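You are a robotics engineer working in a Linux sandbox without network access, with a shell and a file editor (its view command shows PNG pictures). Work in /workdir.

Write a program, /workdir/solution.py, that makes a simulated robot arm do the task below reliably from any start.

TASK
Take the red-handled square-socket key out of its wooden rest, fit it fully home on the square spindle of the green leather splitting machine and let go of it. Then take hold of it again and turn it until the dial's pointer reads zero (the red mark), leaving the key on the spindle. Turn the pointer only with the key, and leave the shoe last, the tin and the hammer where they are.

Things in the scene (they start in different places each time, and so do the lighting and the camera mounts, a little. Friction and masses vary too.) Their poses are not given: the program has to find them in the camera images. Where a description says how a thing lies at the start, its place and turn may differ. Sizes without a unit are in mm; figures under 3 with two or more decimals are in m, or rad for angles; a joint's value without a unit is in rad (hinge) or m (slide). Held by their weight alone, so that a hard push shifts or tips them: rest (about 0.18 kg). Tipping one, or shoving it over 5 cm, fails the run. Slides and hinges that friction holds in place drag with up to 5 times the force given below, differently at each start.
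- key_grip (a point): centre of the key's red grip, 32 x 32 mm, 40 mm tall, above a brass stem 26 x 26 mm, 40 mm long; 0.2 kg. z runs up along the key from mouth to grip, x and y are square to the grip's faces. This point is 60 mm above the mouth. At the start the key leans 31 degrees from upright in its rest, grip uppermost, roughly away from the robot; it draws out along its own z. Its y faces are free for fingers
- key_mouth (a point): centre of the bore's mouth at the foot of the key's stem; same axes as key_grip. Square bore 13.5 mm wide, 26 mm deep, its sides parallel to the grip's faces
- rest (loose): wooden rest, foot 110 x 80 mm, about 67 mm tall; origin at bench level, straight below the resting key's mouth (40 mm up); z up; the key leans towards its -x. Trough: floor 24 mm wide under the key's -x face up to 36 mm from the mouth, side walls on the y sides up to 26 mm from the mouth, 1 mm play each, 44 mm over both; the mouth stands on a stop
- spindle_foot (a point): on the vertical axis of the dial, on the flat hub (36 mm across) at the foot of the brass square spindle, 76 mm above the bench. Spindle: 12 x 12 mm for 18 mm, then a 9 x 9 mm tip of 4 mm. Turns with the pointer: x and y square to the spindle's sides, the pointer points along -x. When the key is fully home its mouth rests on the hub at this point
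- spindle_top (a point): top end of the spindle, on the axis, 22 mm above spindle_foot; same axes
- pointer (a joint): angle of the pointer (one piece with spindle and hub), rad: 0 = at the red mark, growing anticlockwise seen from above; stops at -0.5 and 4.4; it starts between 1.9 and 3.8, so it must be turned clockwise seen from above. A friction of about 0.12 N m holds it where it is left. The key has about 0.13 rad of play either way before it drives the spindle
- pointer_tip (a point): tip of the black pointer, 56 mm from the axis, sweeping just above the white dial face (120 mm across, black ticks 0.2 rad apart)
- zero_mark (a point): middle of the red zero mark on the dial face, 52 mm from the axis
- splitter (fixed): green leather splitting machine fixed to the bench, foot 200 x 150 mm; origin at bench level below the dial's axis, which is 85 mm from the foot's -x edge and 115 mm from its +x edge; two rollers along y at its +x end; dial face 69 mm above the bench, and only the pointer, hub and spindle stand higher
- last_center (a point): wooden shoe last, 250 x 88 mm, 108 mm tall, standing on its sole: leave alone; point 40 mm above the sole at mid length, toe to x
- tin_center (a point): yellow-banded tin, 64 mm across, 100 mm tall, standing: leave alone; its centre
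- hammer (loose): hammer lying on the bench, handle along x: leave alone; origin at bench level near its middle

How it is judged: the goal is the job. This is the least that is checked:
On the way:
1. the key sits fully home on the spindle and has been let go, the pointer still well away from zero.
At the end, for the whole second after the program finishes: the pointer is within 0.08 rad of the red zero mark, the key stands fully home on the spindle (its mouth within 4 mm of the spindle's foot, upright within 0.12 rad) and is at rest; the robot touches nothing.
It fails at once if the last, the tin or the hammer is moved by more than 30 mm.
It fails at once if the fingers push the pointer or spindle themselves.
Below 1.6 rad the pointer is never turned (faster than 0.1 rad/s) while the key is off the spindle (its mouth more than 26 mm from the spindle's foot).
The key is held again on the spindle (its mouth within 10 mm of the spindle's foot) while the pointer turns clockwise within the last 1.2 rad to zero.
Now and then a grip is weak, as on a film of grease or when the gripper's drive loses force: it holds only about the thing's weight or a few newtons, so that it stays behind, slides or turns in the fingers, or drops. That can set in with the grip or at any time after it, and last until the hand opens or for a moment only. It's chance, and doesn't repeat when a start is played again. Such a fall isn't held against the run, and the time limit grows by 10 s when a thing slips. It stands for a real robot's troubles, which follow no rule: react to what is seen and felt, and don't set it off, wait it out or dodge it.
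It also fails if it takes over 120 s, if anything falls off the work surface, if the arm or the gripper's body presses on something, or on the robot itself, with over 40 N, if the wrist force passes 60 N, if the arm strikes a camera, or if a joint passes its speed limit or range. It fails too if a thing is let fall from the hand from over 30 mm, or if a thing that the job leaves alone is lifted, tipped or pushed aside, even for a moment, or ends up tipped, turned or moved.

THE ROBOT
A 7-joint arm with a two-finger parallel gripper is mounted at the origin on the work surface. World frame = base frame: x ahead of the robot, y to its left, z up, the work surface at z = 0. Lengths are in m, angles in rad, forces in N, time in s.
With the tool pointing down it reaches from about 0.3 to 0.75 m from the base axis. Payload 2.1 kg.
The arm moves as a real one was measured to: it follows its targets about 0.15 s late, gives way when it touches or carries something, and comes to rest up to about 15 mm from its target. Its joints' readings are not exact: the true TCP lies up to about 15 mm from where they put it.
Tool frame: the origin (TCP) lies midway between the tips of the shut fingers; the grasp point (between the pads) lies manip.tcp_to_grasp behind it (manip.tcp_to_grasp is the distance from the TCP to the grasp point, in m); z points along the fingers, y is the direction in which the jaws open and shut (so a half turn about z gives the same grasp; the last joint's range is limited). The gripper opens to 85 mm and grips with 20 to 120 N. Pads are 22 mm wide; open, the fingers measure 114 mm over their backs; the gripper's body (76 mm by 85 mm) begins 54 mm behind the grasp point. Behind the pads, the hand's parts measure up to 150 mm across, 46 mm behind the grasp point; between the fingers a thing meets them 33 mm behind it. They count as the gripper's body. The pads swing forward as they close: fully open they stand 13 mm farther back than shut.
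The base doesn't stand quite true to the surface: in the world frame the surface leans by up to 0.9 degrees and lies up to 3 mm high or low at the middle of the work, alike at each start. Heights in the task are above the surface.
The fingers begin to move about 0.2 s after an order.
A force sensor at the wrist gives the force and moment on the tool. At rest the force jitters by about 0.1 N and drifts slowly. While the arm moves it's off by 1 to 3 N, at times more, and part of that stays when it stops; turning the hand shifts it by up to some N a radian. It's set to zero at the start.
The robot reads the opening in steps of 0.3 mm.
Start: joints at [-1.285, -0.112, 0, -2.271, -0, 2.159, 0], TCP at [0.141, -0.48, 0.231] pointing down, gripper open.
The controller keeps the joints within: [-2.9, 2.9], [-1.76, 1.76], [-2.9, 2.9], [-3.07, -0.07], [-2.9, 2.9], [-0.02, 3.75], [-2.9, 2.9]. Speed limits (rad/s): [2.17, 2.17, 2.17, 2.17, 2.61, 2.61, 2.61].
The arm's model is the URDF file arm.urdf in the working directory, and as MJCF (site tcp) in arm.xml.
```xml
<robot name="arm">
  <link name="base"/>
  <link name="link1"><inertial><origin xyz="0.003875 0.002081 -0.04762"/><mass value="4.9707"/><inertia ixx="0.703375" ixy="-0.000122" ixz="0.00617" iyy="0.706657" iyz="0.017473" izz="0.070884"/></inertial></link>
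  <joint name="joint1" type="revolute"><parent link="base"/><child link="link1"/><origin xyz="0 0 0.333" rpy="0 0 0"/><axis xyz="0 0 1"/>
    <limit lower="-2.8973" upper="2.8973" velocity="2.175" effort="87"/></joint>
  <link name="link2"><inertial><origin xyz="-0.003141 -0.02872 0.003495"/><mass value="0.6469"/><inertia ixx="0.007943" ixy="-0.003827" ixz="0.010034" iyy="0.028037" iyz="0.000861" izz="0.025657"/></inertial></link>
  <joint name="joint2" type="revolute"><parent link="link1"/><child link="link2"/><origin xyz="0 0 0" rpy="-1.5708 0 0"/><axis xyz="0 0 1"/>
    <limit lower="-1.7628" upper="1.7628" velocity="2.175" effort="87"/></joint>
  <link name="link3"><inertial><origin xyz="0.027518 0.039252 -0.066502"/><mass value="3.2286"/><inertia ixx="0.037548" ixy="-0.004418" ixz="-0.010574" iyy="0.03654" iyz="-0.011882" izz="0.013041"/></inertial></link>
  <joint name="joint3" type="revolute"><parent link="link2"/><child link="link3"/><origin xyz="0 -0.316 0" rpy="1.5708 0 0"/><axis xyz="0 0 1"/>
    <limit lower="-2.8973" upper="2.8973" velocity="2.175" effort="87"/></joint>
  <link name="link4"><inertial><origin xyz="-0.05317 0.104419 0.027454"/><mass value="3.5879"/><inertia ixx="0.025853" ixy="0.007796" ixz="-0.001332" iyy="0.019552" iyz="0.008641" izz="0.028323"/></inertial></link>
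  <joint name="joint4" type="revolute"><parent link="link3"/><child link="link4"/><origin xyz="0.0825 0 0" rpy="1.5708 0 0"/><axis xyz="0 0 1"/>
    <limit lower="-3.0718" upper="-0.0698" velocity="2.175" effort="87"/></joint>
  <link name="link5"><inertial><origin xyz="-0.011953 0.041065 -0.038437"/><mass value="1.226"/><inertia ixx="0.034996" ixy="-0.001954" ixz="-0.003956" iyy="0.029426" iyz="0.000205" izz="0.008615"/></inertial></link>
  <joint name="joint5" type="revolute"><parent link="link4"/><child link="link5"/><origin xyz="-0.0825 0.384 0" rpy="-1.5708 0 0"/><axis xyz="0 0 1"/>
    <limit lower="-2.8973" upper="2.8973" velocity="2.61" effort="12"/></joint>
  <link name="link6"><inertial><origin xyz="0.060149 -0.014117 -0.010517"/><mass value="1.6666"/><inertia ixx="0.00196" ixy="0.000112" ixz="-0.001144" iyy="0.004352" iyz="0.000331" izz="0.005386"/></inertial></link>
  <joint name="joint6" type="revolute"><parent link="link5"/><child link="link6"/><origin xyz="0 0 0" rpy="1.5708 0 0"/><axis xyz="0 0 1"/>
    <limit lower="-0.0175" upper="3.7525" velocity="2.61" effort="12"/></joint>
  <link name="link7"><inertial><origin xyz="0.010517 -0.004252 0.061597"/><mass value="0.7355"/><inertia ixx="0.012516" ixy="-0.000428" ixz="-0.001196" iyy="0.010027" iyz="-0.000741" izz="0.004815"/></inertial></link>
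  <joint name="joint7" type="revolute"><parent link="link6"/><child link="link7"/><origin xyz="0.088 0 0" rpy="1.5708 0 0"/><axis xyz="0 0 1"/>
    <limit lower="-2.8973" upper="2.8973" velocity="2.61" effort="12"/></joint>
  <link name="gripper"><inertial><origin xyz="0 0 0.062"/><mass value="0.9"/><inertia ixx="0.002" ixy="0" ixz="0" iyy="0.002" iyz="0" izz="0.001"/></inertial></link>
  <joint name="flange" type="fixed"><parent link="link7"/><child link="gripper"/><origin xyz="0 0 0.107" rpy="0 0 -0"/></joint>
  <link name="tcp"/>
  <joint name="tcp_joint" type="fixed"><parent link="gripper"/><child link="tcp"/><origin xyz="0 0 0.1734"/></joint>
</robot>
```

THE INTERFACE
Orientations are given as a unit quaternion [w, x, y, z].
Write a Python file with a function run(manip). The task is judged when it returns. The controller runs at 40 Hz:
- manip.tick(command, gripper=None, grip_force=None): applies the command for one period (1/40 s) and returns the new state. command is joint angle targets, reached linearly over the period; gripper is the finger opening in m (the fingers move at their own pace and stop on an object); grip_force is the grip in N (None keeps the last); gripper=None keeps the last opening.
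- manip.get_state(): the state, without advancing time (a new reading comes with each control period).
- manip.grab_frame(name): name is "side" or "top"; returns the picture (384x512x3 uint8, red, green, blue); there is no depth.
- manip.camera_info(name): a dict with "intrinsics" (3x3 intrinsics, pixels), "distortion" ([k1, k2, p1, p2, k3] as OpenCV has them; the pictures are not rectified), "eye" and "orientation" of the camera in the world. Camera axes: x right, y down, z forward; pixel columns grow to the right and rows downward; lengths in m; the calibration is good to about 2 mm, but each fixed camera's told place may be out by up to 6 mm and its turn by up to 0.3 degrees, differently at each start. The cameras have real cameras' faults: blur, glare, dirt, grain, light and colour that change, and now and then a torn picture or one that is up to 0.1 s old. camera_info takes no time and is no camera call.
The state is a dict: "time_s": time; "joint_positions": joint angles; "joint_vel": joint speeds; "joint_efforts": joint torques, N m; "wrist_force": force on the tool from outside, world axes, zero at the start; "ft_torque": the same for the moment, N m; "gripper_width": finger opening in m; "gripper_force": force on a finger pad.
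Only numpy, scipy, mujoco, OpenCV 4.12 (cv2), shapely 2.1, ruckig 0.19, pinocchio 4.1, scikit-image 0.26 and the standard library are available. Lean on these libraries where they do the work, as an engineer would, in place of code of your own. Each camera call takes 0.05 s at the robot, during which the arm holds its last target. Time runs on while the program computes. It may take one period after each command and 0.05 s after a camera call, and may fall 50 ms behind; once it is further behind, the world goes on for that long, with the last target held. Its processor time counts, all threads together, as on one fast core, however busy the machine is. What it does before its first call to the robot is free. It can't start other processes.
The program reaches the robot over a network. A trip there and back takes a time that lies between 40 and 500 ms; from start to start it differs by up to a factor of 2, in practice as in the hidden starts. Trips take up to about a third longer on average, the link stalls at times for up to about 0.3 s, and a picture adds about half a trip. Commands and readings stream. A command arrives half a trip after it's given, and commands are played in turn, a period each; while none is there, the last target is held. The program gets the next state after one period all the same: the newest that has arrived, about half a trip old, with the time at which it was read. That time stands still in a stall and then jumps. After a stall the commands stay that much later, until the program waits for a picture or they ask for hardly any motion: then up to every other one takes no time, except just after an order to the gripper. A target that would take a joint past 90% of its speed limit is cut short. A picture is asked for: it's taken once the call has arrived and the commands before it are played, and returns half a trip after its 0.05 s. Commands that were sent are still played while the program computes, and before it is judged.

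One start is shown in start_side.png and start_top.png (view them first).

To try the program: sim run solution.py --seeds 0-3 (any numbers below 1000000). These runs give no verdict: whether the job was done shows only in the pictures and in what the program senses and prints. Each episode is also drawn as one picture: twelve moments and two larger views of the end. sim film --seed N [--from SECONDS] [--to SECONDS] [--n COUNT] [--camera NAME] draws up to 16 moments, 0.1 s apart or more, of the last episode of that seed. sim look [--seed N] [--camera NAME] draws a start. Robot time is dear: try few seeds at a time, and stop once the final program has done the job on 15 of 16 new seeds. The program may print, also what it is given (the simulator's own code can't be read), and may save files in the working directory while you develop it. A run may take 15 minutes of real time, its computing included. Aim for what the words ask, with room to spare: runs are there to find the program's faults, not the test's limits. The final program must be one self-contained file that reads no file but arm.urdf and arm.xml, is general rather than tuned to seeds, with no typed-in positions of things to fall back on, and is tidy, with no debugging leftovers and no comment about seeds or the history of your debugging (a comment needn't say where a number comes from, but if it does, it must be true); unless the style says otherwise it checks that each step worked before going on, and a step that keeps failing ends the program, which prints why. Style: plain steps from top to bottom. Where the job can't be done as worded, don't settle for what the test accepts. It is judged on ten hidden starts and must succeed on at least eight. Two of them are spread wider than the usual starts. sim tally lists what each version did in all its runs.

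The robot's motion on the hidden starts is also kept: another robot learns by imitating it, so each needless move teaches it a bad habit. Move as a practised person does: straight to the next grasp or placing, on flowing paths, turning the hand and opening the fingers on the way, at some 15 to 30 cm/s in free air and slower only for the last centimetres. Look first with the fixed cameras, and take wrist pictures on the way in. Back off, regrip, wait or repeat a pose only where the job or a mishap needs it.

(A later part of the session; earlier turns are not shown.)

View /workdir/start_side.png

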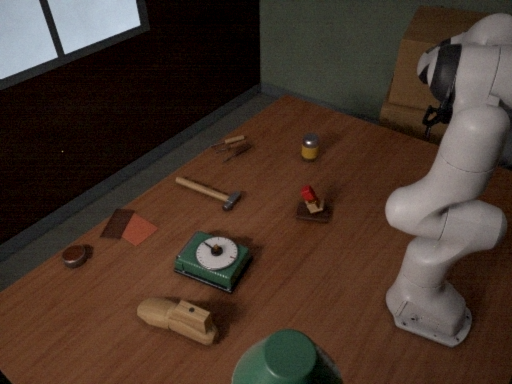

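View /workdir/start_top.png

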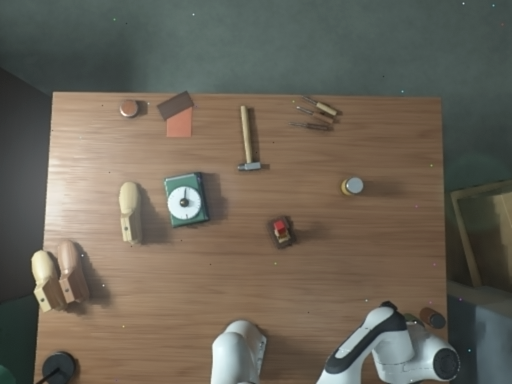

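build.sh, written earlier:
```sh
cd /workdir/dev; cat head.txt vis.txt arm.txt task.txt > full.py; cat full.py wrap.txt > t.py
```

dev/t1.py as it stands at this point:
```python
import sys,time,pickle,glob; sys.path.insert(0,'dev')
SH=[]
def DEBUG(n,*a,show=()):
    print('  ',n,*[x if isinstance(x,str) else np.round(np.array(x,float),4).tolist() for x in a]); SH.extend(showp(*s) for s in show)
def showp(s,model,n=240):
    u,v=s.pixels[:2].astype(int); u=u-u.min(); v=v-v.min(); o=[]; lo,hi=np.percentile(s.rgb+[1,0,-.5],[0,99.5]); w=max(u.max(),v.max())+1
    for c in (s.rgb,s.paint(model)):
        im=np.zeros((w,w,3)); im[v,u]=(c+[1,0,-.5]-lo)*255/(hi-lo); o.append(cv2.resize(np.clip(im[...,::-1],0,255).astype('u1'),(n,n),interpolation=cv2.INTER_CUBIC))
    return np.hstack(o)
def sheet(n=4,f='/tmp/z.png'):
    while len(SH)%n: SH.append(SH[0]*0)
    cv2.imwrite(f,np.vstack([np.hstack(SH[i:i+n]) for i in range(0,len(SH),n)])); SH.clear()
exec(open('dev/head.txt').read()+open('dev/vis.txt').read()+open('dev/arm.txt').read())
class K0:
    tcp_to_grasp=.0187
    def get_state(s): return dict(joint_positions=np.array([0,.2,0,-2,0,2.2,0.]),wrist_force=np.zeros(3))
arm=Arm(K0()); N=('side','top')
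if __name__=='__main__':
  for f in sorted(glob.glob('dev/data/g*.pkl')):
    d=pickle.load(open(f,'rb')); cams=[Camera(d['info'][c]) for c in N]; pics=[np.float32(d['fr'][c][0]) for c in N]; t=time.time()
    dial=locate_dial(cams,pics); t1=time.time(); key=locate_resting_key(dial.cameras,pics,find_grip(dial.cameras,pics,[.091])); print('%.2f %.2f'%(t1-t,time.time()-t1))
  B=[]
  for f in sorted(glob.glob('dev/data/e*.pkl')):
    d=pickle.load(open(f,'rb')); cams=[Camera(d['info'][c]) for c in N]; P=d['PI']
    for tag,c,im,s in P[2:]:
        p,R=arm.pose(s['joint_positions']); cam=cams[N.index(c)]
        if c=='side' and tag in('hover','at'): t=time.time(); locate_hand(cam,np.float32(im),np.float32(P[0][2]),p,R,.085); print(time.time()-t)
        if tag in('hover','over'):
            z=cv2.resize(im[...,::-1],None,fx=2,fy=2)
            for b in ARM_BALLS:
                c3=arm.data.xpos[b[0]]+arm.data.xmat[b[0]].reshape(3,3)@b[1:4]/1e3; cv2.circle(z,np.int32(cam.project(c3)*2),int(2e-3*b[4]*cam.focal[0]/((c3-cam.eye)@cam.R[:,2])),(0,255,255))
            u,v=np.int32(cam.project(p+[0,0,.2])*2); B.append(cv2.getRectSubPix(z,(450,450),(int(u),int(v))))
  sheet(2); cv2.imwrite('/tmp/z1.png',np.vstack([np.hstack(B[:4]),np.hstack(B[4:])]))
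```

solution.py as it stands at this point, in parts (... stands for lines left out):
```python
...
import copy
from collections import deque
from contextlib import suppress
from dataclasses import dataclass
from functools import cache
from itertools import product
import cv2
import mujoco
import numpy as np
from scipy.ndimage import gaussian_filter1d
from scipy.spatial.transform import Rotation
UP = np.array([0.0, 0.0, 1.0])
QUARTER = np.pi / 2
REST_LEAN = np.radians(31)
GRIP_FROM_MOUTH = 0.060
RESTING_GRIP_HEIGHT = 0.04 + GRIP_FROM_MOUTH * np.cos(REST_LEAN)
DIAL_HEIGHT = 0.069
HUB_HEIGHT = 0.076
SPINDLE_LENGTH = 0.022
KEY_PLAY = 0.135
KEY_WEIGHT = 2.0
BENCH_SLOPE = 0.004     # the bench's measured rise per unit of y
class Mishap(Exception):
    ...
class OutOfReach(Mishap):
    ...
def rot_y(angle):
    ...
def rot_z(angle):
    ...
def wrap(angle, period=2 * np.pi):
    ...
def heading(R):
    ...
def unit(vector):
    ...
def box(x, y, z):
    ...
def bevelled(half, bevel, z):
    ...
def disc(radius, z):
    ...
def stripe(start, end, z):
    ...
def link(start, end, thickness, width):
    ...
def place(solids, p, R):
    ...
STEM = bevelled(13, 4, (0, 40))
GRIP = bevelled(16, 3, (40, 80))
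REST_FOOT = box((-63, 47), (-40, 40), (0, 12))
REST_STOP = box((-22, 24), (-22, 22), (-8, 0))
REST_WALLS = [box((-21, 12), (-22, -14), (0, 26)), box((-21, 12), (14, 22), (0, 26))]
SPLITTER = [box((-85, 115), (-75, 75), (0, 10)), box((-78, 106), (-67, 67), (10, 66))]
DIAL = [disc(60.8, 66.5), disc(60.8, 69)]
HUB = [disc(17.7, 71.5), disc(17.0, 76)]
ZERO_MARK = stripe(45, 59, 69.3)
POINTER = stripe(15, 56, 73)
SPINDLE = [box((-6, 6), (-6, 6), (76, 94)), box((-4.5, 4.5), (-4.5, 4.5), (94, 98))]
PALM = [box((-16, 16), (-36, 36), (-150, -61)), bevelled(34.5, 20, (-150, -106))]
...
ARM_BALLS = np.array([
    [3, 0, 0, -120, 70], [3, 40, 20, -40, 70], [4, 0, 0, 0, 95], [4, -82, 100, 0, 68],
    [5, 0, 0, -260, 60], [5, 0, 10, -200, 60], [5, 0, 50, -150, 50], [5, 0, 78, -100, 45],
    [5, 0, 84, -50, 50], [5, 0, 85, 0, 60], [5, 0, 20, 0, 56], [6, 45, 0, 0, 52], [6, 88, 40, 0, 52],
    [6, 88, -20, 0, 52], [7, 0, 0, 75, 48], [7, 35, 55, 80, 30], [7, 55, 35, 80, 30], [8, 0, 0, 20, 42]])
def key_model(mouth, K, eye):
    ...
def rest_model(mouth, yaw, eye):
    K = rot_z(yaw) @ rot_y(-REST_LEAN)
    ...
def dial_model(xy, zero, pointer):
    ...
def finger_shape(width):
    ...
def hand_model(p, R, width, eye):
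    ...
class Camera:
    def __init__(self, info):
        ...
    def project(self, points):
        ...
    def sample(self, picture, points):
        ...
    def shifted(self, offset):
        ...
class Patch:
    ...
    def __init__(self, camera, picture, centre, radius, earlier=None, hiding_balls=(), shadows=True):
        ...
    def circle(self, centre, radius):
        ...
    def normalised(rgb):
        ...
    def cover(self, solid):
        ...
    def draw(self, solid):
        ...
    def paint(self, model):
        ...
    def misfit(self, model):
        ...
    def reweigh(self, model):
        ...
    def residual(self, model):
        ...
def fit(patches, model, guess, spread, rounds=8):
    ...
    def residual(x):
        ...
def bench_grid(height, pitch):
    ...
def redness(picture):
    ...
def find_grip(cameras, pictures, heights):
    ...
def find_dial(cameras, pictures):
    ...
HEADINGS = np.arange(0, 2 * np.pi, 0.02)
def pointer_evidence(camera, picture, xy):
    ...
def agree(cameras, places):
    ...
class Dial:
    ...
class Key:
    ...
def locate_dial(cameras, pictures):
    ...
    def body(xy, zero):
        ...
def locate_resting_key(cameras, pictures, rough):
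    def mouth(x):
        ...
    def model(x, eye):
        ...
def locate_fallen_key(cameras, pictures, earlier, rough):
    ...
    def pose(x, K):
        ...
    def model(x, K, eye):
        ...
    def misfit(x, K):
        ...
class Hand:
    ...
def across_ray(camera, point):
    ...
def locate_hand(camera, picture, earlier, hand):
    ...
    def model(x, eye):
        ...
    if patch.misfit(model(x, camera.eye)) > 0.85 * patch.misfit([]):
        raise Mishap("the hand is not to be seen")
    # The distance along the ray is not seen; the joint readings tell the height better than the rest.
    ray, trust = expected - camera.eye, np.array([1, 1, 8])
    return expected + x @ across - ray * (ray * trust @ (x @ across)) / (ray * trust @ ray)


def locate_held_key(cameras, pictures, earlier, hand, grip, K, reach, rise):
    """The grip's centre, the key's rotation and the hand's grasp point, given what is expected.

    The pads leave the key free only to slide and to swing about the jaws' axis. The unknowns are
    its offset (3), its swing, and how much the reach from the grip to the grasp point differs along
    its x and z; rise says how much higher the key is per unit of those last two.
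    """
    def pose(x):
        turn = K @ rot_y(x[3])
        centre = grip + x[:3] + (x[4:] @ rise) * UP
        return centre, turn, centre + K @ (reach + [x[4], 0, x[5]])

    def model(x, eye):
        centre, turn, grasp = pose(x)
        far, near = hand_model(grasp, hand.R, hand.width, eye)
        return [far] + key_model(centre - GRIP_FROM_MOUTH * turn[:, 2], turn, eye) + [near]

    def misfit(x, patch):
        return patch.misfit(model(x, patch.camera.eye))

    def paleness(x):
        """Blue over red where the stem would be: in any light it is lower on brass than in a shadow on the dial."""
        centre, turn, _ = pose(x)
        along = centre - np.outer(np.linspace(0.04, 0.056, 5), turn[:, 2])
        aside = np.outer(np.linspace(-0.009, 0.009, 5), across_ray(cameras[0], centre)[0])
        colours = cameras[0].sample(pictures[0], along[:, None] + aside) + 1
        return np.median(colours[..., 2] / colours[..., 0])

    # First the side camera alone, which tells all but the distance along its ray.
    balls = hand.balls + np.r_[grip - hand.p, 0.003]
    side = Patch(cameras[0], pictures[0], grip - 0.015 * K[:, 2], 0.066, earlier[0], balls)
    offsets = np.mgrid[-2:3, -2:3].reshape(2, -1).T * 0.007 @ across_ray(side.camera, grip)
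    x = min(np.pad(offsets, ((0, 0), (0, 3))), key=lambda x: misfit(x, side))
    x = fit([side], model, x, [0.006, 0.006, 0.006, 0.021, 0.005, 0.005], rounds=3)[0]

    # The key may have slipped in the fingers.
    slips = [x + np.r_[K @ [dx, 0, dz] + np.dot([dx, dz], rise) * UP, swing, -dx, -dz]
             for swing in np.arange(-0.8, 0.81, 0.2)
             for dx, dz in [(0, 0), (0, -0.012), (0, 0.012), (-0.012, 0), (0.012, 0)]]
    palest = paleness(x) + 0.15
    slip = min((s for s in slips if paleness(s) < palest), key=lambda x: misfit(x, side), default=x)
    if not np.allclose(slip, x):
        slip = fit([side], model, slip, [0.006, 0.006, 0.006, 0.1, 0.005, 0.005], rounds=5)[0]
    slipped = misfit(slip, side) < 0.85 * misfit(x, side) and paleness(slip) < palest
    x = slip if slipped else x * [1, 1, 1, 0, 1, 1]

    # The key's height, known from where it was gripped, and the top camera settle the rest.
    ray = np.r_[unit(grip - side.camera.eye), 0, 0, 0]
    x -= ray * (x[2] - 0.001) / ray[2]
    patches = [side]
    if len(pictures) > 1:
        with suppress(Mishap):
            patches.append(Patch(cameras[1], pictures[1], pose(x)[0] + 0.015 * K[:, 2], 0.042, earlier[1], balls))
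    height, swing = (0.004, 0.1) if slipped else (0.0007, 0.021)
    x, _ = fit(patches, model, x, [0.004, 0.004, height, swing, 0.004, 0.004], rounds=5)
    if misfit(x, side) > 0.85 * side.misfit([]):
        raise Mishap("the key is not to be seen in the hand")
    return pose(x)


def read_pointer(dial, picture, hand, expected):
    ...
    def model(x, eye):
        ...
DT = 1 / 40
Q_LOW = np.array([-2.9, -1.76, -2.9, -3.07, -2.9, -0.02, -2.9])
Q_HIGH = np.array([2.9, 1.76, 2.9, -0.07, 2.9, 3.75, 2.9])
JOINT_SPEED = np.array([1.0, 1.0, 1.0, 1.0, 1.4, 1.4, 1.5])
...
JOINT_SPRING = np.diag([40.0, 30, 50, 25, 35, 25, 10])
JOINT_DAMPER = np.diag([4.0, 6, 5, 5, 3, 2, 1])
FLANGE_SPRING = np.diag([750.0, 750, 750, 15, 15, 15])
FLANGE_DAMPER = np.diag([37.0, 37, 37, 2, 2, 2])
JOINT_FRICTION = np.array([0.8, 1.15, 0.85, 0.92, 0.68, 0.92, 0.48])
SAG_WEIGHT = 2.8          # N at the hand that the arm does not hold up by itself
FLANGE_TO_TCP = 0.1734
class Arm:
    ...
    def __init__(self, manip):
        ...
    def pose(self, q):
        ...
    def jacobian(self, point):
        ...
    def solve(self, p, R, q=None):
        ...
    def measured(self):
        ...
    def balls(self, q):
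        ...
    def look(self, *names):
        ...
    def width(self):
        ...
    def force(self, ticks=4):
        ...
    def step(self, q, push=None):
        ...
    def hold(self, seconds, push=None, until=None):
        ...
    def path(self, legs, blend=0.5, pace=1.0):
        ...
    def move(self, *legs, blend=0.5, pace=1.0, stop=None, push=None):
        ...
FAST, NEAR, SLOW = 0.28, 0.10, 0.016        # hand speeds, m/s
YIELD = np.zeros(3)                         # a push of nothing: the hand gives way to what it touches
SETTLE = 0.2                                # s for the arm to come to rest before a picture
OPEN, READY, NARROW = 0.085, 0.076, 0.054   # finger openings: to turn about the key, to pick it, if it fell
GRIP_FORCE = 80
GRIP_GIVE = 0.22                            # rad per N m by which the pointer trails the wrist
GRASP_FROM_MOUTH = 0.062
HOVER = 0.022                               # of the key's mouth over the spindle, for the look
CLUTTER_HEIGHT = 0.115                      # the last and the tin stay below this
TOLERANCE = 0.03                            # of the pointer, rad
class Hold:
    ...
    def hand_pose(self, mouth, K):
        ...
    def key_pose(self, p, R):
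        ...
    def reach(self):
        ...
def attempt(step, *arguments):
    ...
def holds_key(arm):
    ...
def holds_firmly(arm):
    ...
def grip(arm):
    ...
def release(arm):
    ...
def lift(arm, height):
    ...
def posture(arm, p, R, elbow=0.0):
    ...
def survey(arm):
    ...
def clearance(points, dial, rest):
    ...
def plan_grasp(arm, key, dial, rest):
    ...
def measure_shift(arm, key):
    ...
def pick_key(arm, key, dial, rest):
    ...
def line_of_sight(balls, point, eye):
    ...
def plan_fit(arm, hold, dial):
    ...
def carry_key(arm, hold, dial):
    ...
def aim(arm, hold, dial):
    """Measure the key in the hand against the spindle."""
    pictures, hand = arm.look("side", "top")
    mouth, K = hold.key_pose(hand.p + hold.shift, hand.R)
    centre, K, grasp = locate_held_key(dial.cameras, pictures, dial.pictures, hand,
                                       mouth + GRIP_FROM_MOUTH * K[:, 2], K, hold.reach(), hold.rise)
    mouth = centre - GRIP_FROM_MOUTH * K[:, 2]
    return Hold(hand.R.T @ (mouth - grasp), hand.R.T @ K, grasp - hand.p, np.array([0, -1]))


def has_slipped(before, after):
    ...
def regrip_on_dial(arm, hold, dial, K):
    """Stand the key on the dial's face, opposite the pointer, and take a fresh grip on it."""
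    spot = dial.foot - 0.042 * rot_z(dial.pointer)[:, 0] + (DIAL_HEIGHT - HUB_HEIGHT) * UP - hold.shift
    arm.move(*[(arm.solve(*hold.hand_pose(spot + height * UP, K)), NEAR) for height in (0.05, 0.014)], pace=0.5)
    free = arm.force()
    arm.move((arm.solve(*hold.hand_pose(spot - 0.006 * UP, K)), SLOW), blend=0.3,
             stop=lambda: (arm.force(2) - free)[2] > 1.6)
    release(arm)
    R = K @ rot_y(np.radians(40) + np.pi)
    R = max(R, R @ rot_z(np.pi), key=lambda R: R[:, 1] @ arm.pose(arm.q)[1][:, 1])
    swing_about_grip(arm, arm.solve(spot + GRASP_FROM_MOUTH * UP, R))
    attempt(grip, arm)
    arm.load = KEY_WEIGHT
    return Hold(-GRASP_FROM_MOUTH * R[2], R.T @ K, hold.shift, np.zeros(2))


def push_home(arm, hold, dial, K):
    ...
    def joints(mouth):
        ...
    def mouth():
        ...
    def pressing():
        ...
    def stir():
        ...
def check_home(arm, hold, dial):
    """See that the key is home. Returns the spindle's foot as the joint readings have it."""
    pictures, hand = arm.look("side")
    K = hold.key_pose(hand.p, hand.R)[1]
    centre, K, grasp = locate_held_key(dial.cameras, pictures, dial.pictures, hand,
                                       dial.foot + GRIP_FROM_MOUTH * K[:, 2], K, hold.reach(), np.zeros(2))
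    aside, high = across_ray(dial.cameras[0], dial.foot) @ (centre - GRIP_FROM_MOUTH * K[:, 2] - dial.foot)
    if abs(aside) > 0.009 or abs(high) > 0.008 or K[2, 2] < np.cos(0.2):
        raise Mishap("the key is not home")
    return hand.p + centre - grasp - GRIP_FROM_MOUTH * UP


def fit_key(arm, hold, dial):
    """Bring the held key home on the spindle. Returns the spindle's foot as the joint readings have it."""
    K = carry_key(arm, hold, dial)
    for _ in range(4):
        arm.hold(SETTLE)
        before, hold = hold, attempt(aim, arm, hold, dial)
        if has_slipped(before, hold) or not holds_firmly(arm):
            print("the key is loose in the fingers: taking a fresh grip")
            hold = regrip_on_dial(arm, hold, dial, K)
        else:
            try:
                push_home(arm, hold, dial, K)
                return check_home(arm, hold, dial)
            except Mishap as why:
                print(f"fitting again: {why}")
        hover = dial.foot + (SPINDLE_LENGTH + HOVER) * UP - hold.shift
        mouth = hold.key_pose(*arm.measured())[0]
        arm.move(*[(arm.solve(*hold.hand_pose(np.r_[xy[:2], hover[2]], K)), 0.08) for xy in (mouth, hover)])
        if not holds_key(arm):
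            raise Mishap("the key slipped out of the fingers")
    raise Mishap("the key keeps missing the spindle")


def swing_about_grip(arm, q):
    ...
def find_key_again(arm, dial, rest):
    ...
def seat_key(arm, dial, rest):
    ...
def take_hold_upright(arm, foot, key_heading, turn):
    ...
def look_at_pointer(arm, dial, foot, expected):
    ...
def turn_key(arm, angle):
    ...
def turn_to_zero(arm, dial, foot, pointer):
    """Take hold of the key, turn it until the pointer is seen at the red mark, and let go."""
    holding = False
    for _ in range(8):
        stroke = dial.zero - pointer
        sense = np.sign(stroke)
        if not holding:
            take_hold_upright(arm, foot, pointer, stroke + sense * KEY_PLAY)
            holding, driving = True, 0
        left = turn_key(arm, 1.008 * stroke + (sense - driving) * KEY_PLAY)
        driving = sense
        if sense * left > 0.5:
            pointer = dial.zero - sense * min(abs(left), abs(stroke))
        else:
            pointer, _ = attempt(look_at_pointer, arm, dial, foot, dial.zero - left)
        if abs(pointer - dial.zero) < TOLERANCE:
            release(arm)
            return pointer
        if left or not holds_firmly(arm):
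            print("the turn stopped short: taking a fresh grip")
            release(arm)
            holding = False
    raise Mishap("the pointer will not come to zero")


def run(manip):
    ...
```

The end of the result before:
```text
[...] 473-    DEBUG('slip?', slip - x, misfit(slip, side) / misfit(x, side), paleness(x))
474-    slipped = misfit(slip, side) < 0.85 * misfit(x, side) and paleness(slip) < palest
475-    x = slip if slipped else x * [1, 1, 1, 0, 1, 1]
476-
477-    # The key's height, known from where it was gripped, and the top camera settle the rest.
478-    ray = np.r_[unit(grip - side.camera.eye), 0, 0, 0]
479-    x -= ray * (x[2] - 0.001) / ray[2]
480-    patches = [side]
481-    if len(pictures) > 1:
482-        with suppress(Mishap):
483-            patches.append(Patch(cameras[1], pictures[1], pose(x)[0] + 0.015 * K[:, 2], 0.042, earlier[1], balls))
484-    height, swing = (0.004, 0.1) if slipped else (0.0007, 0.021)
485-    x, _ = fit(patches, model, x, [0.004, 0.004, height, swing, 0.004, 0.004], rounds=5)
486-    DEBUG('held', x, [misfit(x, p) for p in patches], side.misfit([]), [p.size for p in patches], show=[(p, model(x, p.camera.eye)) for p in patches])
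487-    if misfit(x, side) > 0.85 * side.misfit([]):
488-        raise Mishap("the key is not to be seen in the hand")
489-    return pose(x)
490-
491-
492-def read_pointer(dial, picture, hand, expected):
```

```bash
cd /workdir && python - <<'E'
def edit(f,*pairs):
    s=open(f).read()
    for a,b in pairs:
        assert s.count(a)==1,a; s=s.replace(a,b)
    open(f,'w').write(s)
edit('dev/vis.txt',
("[(0, 0), (0, -0.012), (0, 0.012), (-0.012, 0), (0.012, 0)]]","[(0, 0), (0, -0.012), (0, -0.024), (0, 0.012), (-0.012, 0), (0.012, 0)]]"),
("""    slipped = misfit(slip, side) < 0.85 * misfit(x, side) and paleness(slip) < palest
    x = slip if slipped else x * [1, 1, 1, 0, 1, 1]

    # The key's height, known from where it was gripped, and the top camera settle the rest.
""","""    slipped = misfit(slip, side) < 0.85 * misfit(x, side) and paleness(slip) < palest
    x = slip if slipped else x * [1, 1, 1, 0, 1, 1]

    # The top camera and a known height settle the rest: the key's, from where it was gripped, or
    # the hand's if the key has slipped.
    hand_high = x[4:] @ (rise - SLIDING_RISE)
    if slipped or abs(hand_high) > 0.008:
        slipped, rise = True, SLIDING_RISE
        x[2] += hand_high
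"""),
("def locate_held_key(","SLIDING_RISE = np.array([0.0, -1.0])      # the rise of a key that moves while the hand keeps its height\n\n\ndef locate_held_key("))
edit('dev/task.txt',
("grasp - hand.p, np.array([0, -1]))","grasp - hand.p, SLIDING_RISE)"),
('''    """Stand the key on the dial's face, opposite the pointer, and take a fresh grip on it."""
    spot = dial.foot - 0.042 *''','''    """Stand the key on the dial's face, opposite the pointer, and take a fresh grip on it.

    The touch also tells the key's true height, and with it the distance from the side camera.
    """
    def mouth():
        return hold.key_pose(*arm.measured())[0]

    spot = dial.foot - 0.045 *'''),
("""for height in (0.05, 0.014)], pace=0.5)
    free = arm.force()
    arm.move((arm.solve(*hold.hand_pose(spot - 0.006 * UP, K)), SLOW), blend=0.3,
             stop=lambda: (arm.force(2) - free)[2] > 1.6)
    release(arm)
""","""for height in (0.05, 0.02)], pace=0.5)
    arm.hold(SETTLE)
    free = arm.force()
    if not arm.move((arm.solve(*hold.hand_pose(spot - 0.03 * UP, K)), SLOW), blend=0.3,
                    stop=lambda: (arm.force(2) - free)[2] > 2.5 and mouth()[2] < spot[2] + 0.015):
        raise Mishap("the key did not come down on the dial")
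    standing = mouth()
    arm.move((arm.solve(*hold.hand_pose(standing, K)), NEAR), blend=0.2, push=YIELD)
    release(arm)
"""),
("arm.solve(spot + GRASP_FROM_MOUTH * UP, R))","arm.solve(standing + GRASP_FROM_MOUTH * UP, R))"),
("""    return Hold(-GRASP_FROM_MOUTH * R[2], R.T @ K, hold.shift, np.zeros(2))""",
"""    ray = dial.foot - dial.cameras[0].eye
    shift = hold.shift + ray * (spot - standing)[2] / ray[2]
    DEBUG('stood', standing - spot, shift)
    return Hold(R.T @ (standing - arm.measured()[0]) * [1, 0, 1], R.T @ K, shift, np.zeros(2))"""),
("""    K = carry_key(arm, hold, dial)
    for _ in range(4):
""","""    K = carry_key(arm, hold, dial)
    missed = False
    for _ in range(6):
"""),
("""        if has_slipped(before, hold) or not holds_firmly(arm):
            print("the key is loose in the fingers: taking a fresh grip")
            hold = regrip_on_dial(arm, hold, dial, K)
""","""        if missed or has_slipped(before, hold) or not holds_firmly(arm):
            print("the key does not sit right in the fingers: taking a fresh grip")
            hold, missed = regrip_on_dial(arm, hold, dial, K), False
"""),
("""                print(f"fitting again: {why}")
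""","""                print(f"fitting again: {why}")
                missed = True
"""))
open('dev/inj.txt','a').write('''
if MODE[0]=='slide':
    _pg=plan_grasp; _pk=pick_key; _n=[0]
    def plan_grasp(arm,key,dial,rest):
        K,p,R,q=_pg(arm,key,dial,rest); return K,p+MODE[1]*K[:,2],R,q
    def pick_key(arm,key,dial,rest):
        h=_pk(arm,key,dial,rest); h.mouth=h.mouth+MODE[1]*h.K[:,2]; print('INJECT slide'); return h
if MODE[0]=='miss':
    _aim=aim; _n=[0]
    def aim(arm,hold,dial):
        h=_aim(arm,hold,dial); _n[0]+=1
        if _n[0]==1: h.shift=h.shift+MODE[1]*unit(dial.foot-dial.cameras[0].eye); print('INJECT miss')
        return h
''')
s=open('dev/build.sh').read().replace('inj i_stay','''inj i_slide "'slide',.019"; inj i_slide2 "'slide',.008"; inj i_miss "'miss',-.014"; inj i_stay''');open('dev/build.sh','w').write(s)
E
sh dev/build.sh; awk 'length>120{print FILENAME": "FNR}' solution.py; OMP_NUM_THREADS=1 python dev/a25.py | tail -6
F="grep -v -e ' dial ' -e ' rest ' -e ' plan ' -e ' hand ' -e printed"; sim run dev/i_slide.py --seeds 202 | eval $F
```

```text
[[ 1.  -0.8  0.5  1.7  0.3  1.   4.   5.7  0.   1.5]
 [ 1.1 -0.7  0.3  1.8  0.3  1.   4.4  5.3  0.   2.3]]
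[[1.3 1.6 1.1 0.8 1.  0.3 0.6 3.1 0.  3.7]
 [1.1 1.5 0.9 0.8 1.  0.3 0.7 3.3 0.  3.7]]
[[0.  0.2 0.6 0.8 0.8 0.9 1.1 1.3 1.3 1.8 1.9 1.9 2.8 3.1 3.1 3.3 3.3 3.6 3.9 5.1]
 [0.1 0.3 0.6 0.6 0.9 1.1 1.2 1.3 1.6 1.8 1.8 2.  2.2 2.4 2.5 3.1 3.1 3.4 3.9 4.8]]
seed 202: ran (35.61 s, 1.21 s of it while the program computed)
  peaks (forces smoothed over 0.04 s; joint_speed as a share of its limit): {'wrist_N': 13.33, 'joint_speed': 0.5}
    r2234928431
    INJECT slide
    9.7 slip? [0.0, 0.0, 0.0, -0.0, 0.0, 0.0] 1.0 0.1947
    9.8 held [0.0035, -0.0041, 0.0017, -0.0399, 0.0053, 0.0242] [0.0988] 0.1627 [1793.0]
    the key does not sit right in the fingers: taking a fresh grip
    15.9 stood [0.0007, 0.0008, -0.005] [-0.0069, -0.0023, 0.0047]
    18.8 slip? [0.0, 0.0, 0.0, -0.0, 0.0, 0.0] 1.0 0.3794
    18.9 held [-0.001, 0.002, 0.0009, -0.0142, -0.0016, -0.0017] [0.0567] 0.1361 [1653.0]
    21.4 touch [-0.0004, 0.0003, -0.0174] [-0.634, 0.4907, 0.0557]
    21.4 in 0.0 [-0.0004, 0.0003, -0.0174]
    22.7 slip? [-0.0083, 0.0053, 0.0083, -0.5031, -0.0019, 0.0057] 0.8809 0.4687
    22.8 held [-0.0061, 0.0069, -0.0011, -0.0033, 0.0011, -0.012] [0.0439] 0.0989 [1653.0]
    22.8 truth [-0.0001, 0.0008, 0.0016] [-0.0075, 0.0011, 0.0039] [-0.0012, -0.0, -0.0018] -0.0005 0.0007 [0.0006, -0.0011, 1.0] [-4.907, -2.401, 7.3638]
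    28.8 turn -2.5259 0.0
    29.3 pointer 0.0523 [0.0026, 0.0021] exp 0.0 0.0446 0.0057 0.2056 0.075
    31.3 pointer 0.0551 [0.0004, 0.0013] exp 0.0227 0.0646 0.0057 0.2057 0.0801
    Done: the key is on the spindle and the pointer reads +0.026 rad.
    34.1 AUDIT [0.052, 0.056]
    end 34.1
seed 202 drawn, picture: /workdir/pics/film_99_202.png
1 run
```

```bash
cd /workdir && python - <<'E'
def edit(f,*pairs):
    s=open(f).read()
    for a,b in pairs:
        assert s.count(a)==1,a; s=s.replace(a,b)
    open(f,'w').write(s)
edit('dev/task.txt',
("""    K = hold.key_pose(hand.p, hand.R)[1]
    centre, K, grasp = locate_held_key(dial.cameras, pictures, dial.pictures, hand,
                                       dial.foot + GRIP""","""    mouth, K = hold.key_pose(hand.p, hand.R)
    centre, K, _ = locate_held_key(dial.cameras, pictures, dial.pictures, hand,
                                   dial.foot + GRIP"""),
("    return hand.p + centre - grasp - GRIP_FROM_MOUTH * UP\n","    return np.r_[mouth[:2], dial.foot[2] - hold.shift[2]]\n"),
("1.008 * stroke","1.013 * stroke"))
E
sh dev/build.sh; F="grep -v -e ' dial ' -e ' rest ' -e ' plan ' -e ' hand ' -e printed"; sim run dev/i_slide2.py --seeds 30 | eval $F;  sim run dev/i_miss.py --seeds 31 | eval $F; sim run dev/i_swing2.py --seeds 32 | eval $F
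```

```text
seed 30: ran (28.17 s, 0.86 s of it while the program computed)
  peaks (forces smoothed over 0.04 s; joint_speed as a share of its limit): {'wrist_N': 14.95, 'joint_speed': 0.57}
    r2319062130
    INJECT slide
    10.2 slip? [0.0, 0.0, 0.0, -0.0, 0.0, 0.0] 1.0 0.3399
    10.3 held [-0.0039, -0.0045, -0.0027, 0.0117, 0.0023, 0.0072] [0.0486, 0.052] 0.1106 [1653.0, 356.0]
    11.9 touch [0.0002, 0.0001, -0.0007] [-0.3824, -1.3661, 2.5875]
    13.2 in 1.375 [-0.0022, 0.0001, -0.0069]
    15.1 slip? [0.0, 0.0, 0.0, -0.0, 0.0, 0.0] 1.0 0.4959
    15.1 held [0.0023, 0.0008, 0.0007, -0.0306, 0.0039, 0.0028] [0.0567] 0.1164 [1517.0]
    15.1 truth [-0.0008, 0.0005, 0.0032] [-0.0117, -0.0013, 0.0018] [0.0013, -0.0, 0.0106] -0.0005 0.0014 [0.009, 0.02, 0.9998] [-5.5907, -3.5897, 11.2467]
    21.4 turn -2.6148 0.0
    21.9 pointer 0.0068 [-0.0, 0.0048] exp 0.0 -0.001 0.0052 0.2189 0.0847
    23.9 pointer 0.0069 [-0.0009, 0.0019] exp -0.005 -0.001 0.005 0.219 0.0927
    Done: the key is on the spindle and the pointer reads -0.005 rad.
    26.7 AUDIT [-0.004, 0.004]
    end 26.7
seed 30 drawn, picture: /workdir/pics/film_100_30.png
1 run
seed 31: ran (49.46 s, 1.28 s of it while the program computed)
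  peaks (forces smoothed over 0.04 s; joint_speed as a share of its limit): {'wrist_N': 33.77, 'joint_speed': 0.55}
    r2362101665
    12.4 slip? [0.0, 0.0, 0.0, -0.0, 0.0, 0.0] 1.0 0.5727
    12.5 held [0.0091, 0.0063, 0.0006, -0.0077, 0.0023, -0.0015] [0.0474, 0.0436] 0.1379 [1129.0, 441.0]
    INJECT miss
    15.4 touch [0.0064, -0.0006, 0.0092] [-2.5618, 3.0099, 26.8283]
    fitting again: the key does not go on the spindle
    24.9 slip? [0.0, 0.0, 0.0, -0.0, 0.0, 0.0] 1.0 0.5738
    25.0 held [0.0047, -0.0035, -0.0019, -0.0578, 0.0047, 0.0044] [0.0696, 0.0685] 0.1533 [1009.0, 441.0]
    the key does not sit right in the fingers: taking a fresh grip
    30.5 stood [0.0015, -0.0004, 0.0034] [-0.0037, 0.0054, 0.0051]
    33.3 slip? [0.0, 0.0, 0.0, -0.0, 0.0, 0.0] 1.0 0.545
    33.4 held [0.0027, 0.0024, -0.0008, -0.0328, 0.0013, -0.0019] [0.0424, 0.0574] 0.1429 [1009.0, 441.0]
    35.8 touch [0.0002, 0.0002, -0.0159] [-0.0418, 0.1122, 0.0415]
    35.8 in 0.0 [0.0002, 0.0002, -0.0159]
    37.0 slip? [0.0, 0.0, 0.0, -0.0, 0.0, 0.0] 1.0 0.7066
    37.1 held [-0.0002, -0.0008, 0.0009, 0.0032, 0.0005, 0.0032] [0.0391] 0.1143 [1009.0]
    37.1 truth [0.0012, 0.0006, 0.0029] [-0.0022, 0.0072, 0.0023] [0.0006, 0.0, -0.0018] 0.0004 0.0011 [-0.0063, -0.003, 1.0] [-4.7789, 1.3386, 7.6908]
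    42.7 turn -2.2756 0.0
    43.1 pointer -0.001 [0.0006, 0.0015] exp 0.0 0.0001 0.016 0.0987 0.0472
    45.1 pointer 0.0013 [0.0002, 0.0011] exp -0.0117 0.0001 0.0108 0.1389 0.0486
    Done: the key is on the spindle and the pointer reads -0.009 rad.
    48.0 AUDIT [-0.004, 0.004]
    end 48.0
seed 31 drawn, picture: /workdir/pics/film_101_31.png
1 run
seed 32: ran (59.32 s, 2.34 s of it while the program computed)
  peaks (forces smoothed over 0.04 s; joint_speed as a share of its limit): {'wrist_N': 8.43, 'joint_speed': 0.6}
    r2431503117
    INJECT swing
    11.5 slip? [0.0082, -0.0011, -0.0076, 0.3091, 0.0052, 0.0004] 0.8172 0.5143
    11.6 held [0.003, 0.0067, 0.0029, 0.2831, 0.0036, -0.0013] [0.0448, 0.0366] 0.1306 [1257.0, 441.0]
    the key does not sit right in the fingers: taking a fresh grip
    17.2 stood [0.0006, 0.0001, 0.0008] [-0.0059, 0.0104, 0.0022]
    looking for the key again: the key slipped out of the fingers
    22.4 rough [0.602, -0.1, 0.116]
    22.8 fallen [0.5994, -0.0992, 0.129] [[0.8944, -0.4446, 0.0491], [0.4449, 0.8956, 0.0068], [-0.047, 0.0157, 0.9988]] 0.0345
    INJECT swing
    30.2 slip? [0.0081, -0.0072, -0.0077, 0.3755, 0.002, 0.0001] 0.7978 0.5039
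    30.4 held [0.0015, 0.0012, 0.0035, 0.3414, 0.003, 0.0012] [0.0409, 0.0635] 0.1154 [1257.0, 441.0]
    the key does not sit right in the fingers: taking a fresh grip
    36.1 stood [0.0005, -0.0006, 0.0016] [-0.0033, 0.0085, 0.0002]
    38.8 slip? [0.0, 0.0, 0.0, -0.0, 0.0, 0.0] 1.0 0.3175
    38.9 held [-0.0021, 0.0064, 0.0003, -0.0083, 0.0025, 0.0024] [0.0559, 0.0269] 0.1636 [1257.0, 412.0]
    41.4 touch [0.0, 0.0001, -0.0143] [-0.1945, 0.105, 0.0924]
    41.4 in 0.0 [0.0, 0.0001, -0.0143]
    42.6 slip? [0.0, 0.0, 0.0, -0.0, 0.0, 0.0] 1.0 0.4854
    42.6 held [0.0003, -0.0024, 0.0008, -0.0165, -0.0024, -0.0017] [0.0372] 0.1305 [1129.0]
    42.6 truth [0.0011, -0.0002, 0.001] [-0.0077, 0.0139, 0.0029] [0.0022, -0.0, 0.0031] 0.0023 0.0017 [0.0092, 0.0067, 0.9999] [-1.0791, -0.0111, 4.0705]
    49.4 turn -3.6001 0.0
    49.9 pointer -0.006 [-0.0002, 0.0025] exp 0.0 0.0009 0.0058 0.2085 0.056
    50.8 turn 0.036 0.0
    51.1 pointer -0.0063 [-0.0008, 0.0032] exp 0.0 0.0009 0.0056 0.2116 0.0508
    51.8 turn 0.0363 0.0
    52.2 pointer -0.0066 [0.0006, 0.0021] exp 0.0 0.0009 0.0056 0.2091 0.0514
    52.9 turn 0.0366 0.0
    53.2 pointer 0.0271 [0.0003, 0.003] exp 0.0 0.0409 0.0058 0.212 0.0504
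    55.1 pointer 0.0266 [0.0007, 0.0022] exp -0.0029 0.0409 0.0058 0.2092 0.0537
    Done: the key is on the spindle and the pointer reads -0.003 rad.
    57.8 AUDIT [0.024, 0.008]
    end 57.8
seed 32 drawn, picture: /workdir/pics/film_102_32.png
1 run
```

```bash
cd /workdir && python - <<'E'
import pickle,numpy as np
D=pickle.load(open('dev/data/r2431503117.pkl','rb')); L=D['L']
for t,q,s,r in L[::3]:
    if 16.3<s['time_s']<19.2: print(t,'%.2f w %.1f f %.0f'%(s['time_s'],1e3*s['gripper_width'],s['gripper_force']),np.round(s['wrist_force'],1))
for t,q,s,r in L[::3]:
    if 45<s['time_s']<45.8 or 48.5<s['time_s']<53.4: print(t,'%.2f ref %.3f q %.3f tz %.3f f %.0f w %.1f'%(s['time_s'],r[6],s['joint_positions'][6],s['ft_torque'][2],s['gripper_force'],1e3*s['gripper_width']))
E
```

```text
swing_about_grip 16.32 w 85.1 f 0 [-0.2 -0.4  0.2]
grip 16.38 w 85.1 f 0 [-0.1 -0.9  0.2]
grip 16.45 w 85.1 f 0 [ 0.3 -0.2  0.8]
grip 16.55 w 85.1 f 0 [0.8 0.3 0.3]
grip 16.63 w 85.1 f 0 [ 0.1 -0.1  0.3]
grip 16.71 w 85.1 f 0 [0.2 0.2 0.2]
grip 16.77 w 85.1 f 0 [ 0.2 -0.   0.3]
grip 16.86 w 74.9 f 0 [0.2 0.1 0.3]
grip 16.91 w 68.1 f 0 [0.1 0.2 0.2]
grip 17.01 w 53.6 f 0 [0.1 0.  0.4]
grip 17.07 w 43.4 f 0 [0.4 0.2 0.3]
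grip 17.16 w 31.2 f 81 [0.3 0.8 0.5]
fit_key 17.19 w 31.2 f 79 [ 0.8 -0.3 -0.8]
fit_key 17.31 w 31.2 f 79 [ 0.  -0.1 -0.2]
fit_key 17.38 w 31.2 f 80 [-0.1 -0.1  0.5]
fit_key 17.44 w 31.8 f 18 [-0.3  0.1  0.6]
fit_key 17.53 w 31.8 f 13 [-0.   0.1 -0.8]
fit_key 17.60 w 31.8 f 13 [-0.1 -0.4 -1. ]
fit_key 17.68 w 31.8 f 13 [-0.7 -0.5 -1.2]
fit_key 17.75 w 31.8 f 13 [ 0.3 -0.8 -1.3]
fit_key 17.83 w 31.8 f 11 [-0.2 -0.2 -1.6]
fit_key 17.91 w 31.8 f 9 [ 0.3 -0.4 -0.3]
fit_key 17.98 w 31.8 f 10 [ 0.4 -0.3 -0.7]
fit_key 18.06 w 31.5 f 13 [ 0.1 -0.4 -0.4]
fit_key 18.12 w 31.5 f 13 [-0.4  0.4 -1.4]
fit_key 18.21 w 30.7 f 13 [-1.1  0.7 -1.1]
fit_key 18.25 w 29.2 f 12 [-0.5  0.6 -0.8]
fit_key 18.36 w 11.7 f 0 [-1.6 -1.  -0.5]
fit_key 18.43 w 0.8 f 0 [-0.2 -0.4 -0.3]
fit_key 18.49 w 0.0 f 0 [-0.3 -0.4  0.8]
fit_key 18.57 w 0.0 f 0 [-0.7 -0.1 -0.1]
fit_key 18.66 w 0.0 f 0 [ 0.9  0.6 -0.6]
fit_key 18.69 w 0.0 f 0 [ 0.3  0.2 -0.8]
fit_key 18.81 w 0.0 f 0 [-0.  -0.3  0.6]
find_key_again 18.88 w 0.0 f 0 [ 0.9  0.4 -0.2]
find_key_again 18.96 w 0.0 f 0 [ 0.6  0.4 -0.6]
find_key_again 19.02 w 0.0 f 0 [ 0.3  0.5 -0.3]
find_key_again 19.11 w 0.0 f 0 [0.1 0.2 0. ]
find_key_again 19.18 w 0.0 f 0 [0.3 0.1 0.4]
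grip 45.05 ref -2.140 q -2.145 tz 0.007 f 0 w 85.1
grip 45.12 ref -2.140 q -2.145 tz -0.005 f 0 w 85.1
grip 45.19 ref -2.140 q -2.145 tz -0.013 f 0 w 85.1
grip 45.27 ref -2.140 q -2.144 tz -0.011 f 0 w 85.1
grip 45.35 ref -2.140 q -2.143 tz -0.020 f 0 w 82.5
grip 45.42 ref -2.140 q -2.143 tz -0.003 f 0 w 72.9
grip 45.49 ref -2.140 q -2.143 tz -0.010 f 0 w 63.5
grip 45.55 ref -2.140 q -2.143 tz -0.002 f 0 w 54.9
grip 45.64 ref -2.140 q -2.143 tz -0.015 f 0 w 40.9
grip 45.72 ref -2.140 q -2.143 tz -0.015 f 79 w 31.2
turn_key 48.56 ref 1.226 q 0.673 tz 0.241 f 80 w 31.2
turn_key 48.64 ref 1.323 q 0.779 tz 0.239 f 80 w 31.2
turn_key 48.71 ref 1.419 q 0.865 tz 0.232 f 80 w 31.2
turn_key 48.80 ref 1.512 q 0.982 tz 0.235 f 80 w 31.2
turn_key 48.87 ref 1.594 q 1.067 tz 0.227 f 80 w 31.2
turn_key 48.95 ref 1.653 q 1.174 tz 0.233 f 80 w 31.2
turn_key 49.02 ref 1.684 q 1.260 tz 0.240 f 80 w 31.2
turn_key 49.09 ref 1.694 q 1.356 tz 0.219 f 80 w 31.2
turn_key 49.16 ref 1.695 q 1.442 tz 0.238 f 80 w 31.2
turn_key 49.25 ref 1.695 q 1.554 tz 0.208 f 80 w 31.2
turn_key 49.33 ref 1.695 q 1.629 tz 0.198 f 80 w 31.2
turn_key 49.90 ref 1.695 q 1.697 tz 0.199 f 80 w 31.2
turn_key 49.96 ref 1.694 q 1.697 tz 0.195 f 80 w 31.2
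turn_key 50.04 ref 1.683 q 1.697 tz 0.187 f 80 w 31.2
turn_key 50.12 ref 1.649 q 1.697 tz 0.192 f 80 w 31.2
turn_key 50.19 ref 1.588 q 1.697 tz 0.200 f 80 w 31.2
turn_key 50.26 ref 1.513 q 1.697 tz 0.194 f 80 w 31.2
turn_key 50.35 ref 1.445 q 1.688 tz 0.080 f 80 w 31.2
turn_key 50.42 ref 1.400 q 1.651 tz -0.010 f 80 w 31.2
turn_key 50.50 ref 1.378 q 1.586 tz -0.019 f 80 w 31.2
turn_key 50.58 ref 1.370 q 1.505 tz 0.013 f 80 w 31.2
turn_key 50.65 ref 1.369 q 1.436 tz 0.013 f 80 w 31.2
turn_key 50.73 ref 1.369 q 1.391 tz -0.015 f 79 w 31.2
turn_key 50.79 ref 1.369 q 1.374 tz -0.044 f 79 w 31.2
turn_key 51.20 ref 1.368 q 1.369 tz -0.070 f 79 w 31.2
turn_key 51.26 ref 1.364 q 1.369 tz -0.073 f 79 w 31.2
turn_key 51.35 ref 1.356 q 1.369 tz -0.057 f 79 w 31.2
turn_key 51.41 ref 1.345 q 1.369 tz -0.059 f 79 w 31.2
turn_key 51.51 ref 1.336 q 1.369 tz -0.078 f 79 w 31.2
turn_key 51.58 ref 1.332 q 1.366 tz -0.078 f 79 w 31.2
turn_key 51.66 ref 1.330 q 1.357 tz -0.111 f 79 w 31.2
turn_key 51.73 ref 1.330 q 1.347 tz -0.129 f 79 w 31.2
turn_key 51.78 ref 1.330 q 1.342 tz -0.152 f 79 w 31.2
turn_key 52.22 ref 1.330 q 1.338 tz -0.159 f 79 w 31.2
turn_key 52.30 ref 1.329 q 1.338 tz -0.155 f 79 w 31.2
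turn_key 52.38 ref 1.324 q 1.339 tz -0.167 f 79 w 31.2
turn_key 52.45 ref 1.314 q 1.338 tz -0.166 f 79 w 31.2
turn_key 52.51 ref 1.303 q 1.338 tz -0.168 f 79 w 31.2
turn_key 52.59 ref 1.295 q 1.337 tz -0.177 f 79 w 31.2
turn_key 52.66 ref 1.292 q 1.333 tz -0.199 f 79 w 31.2
turn_key 52.75 ref 1.291 q 1.321 tz -0.179 f 79 w 31.2
turn_key 52.82 ref 1.291 q 1.312 tz -0.182 f 79 w 31.2
turn_key 52.89 ref 1.291 q 1.304 tz -0.182 f 79 w 31.2
release 53.33 ref 1.291 q 1.301 tz -0.183 f 79 w 31.2
```

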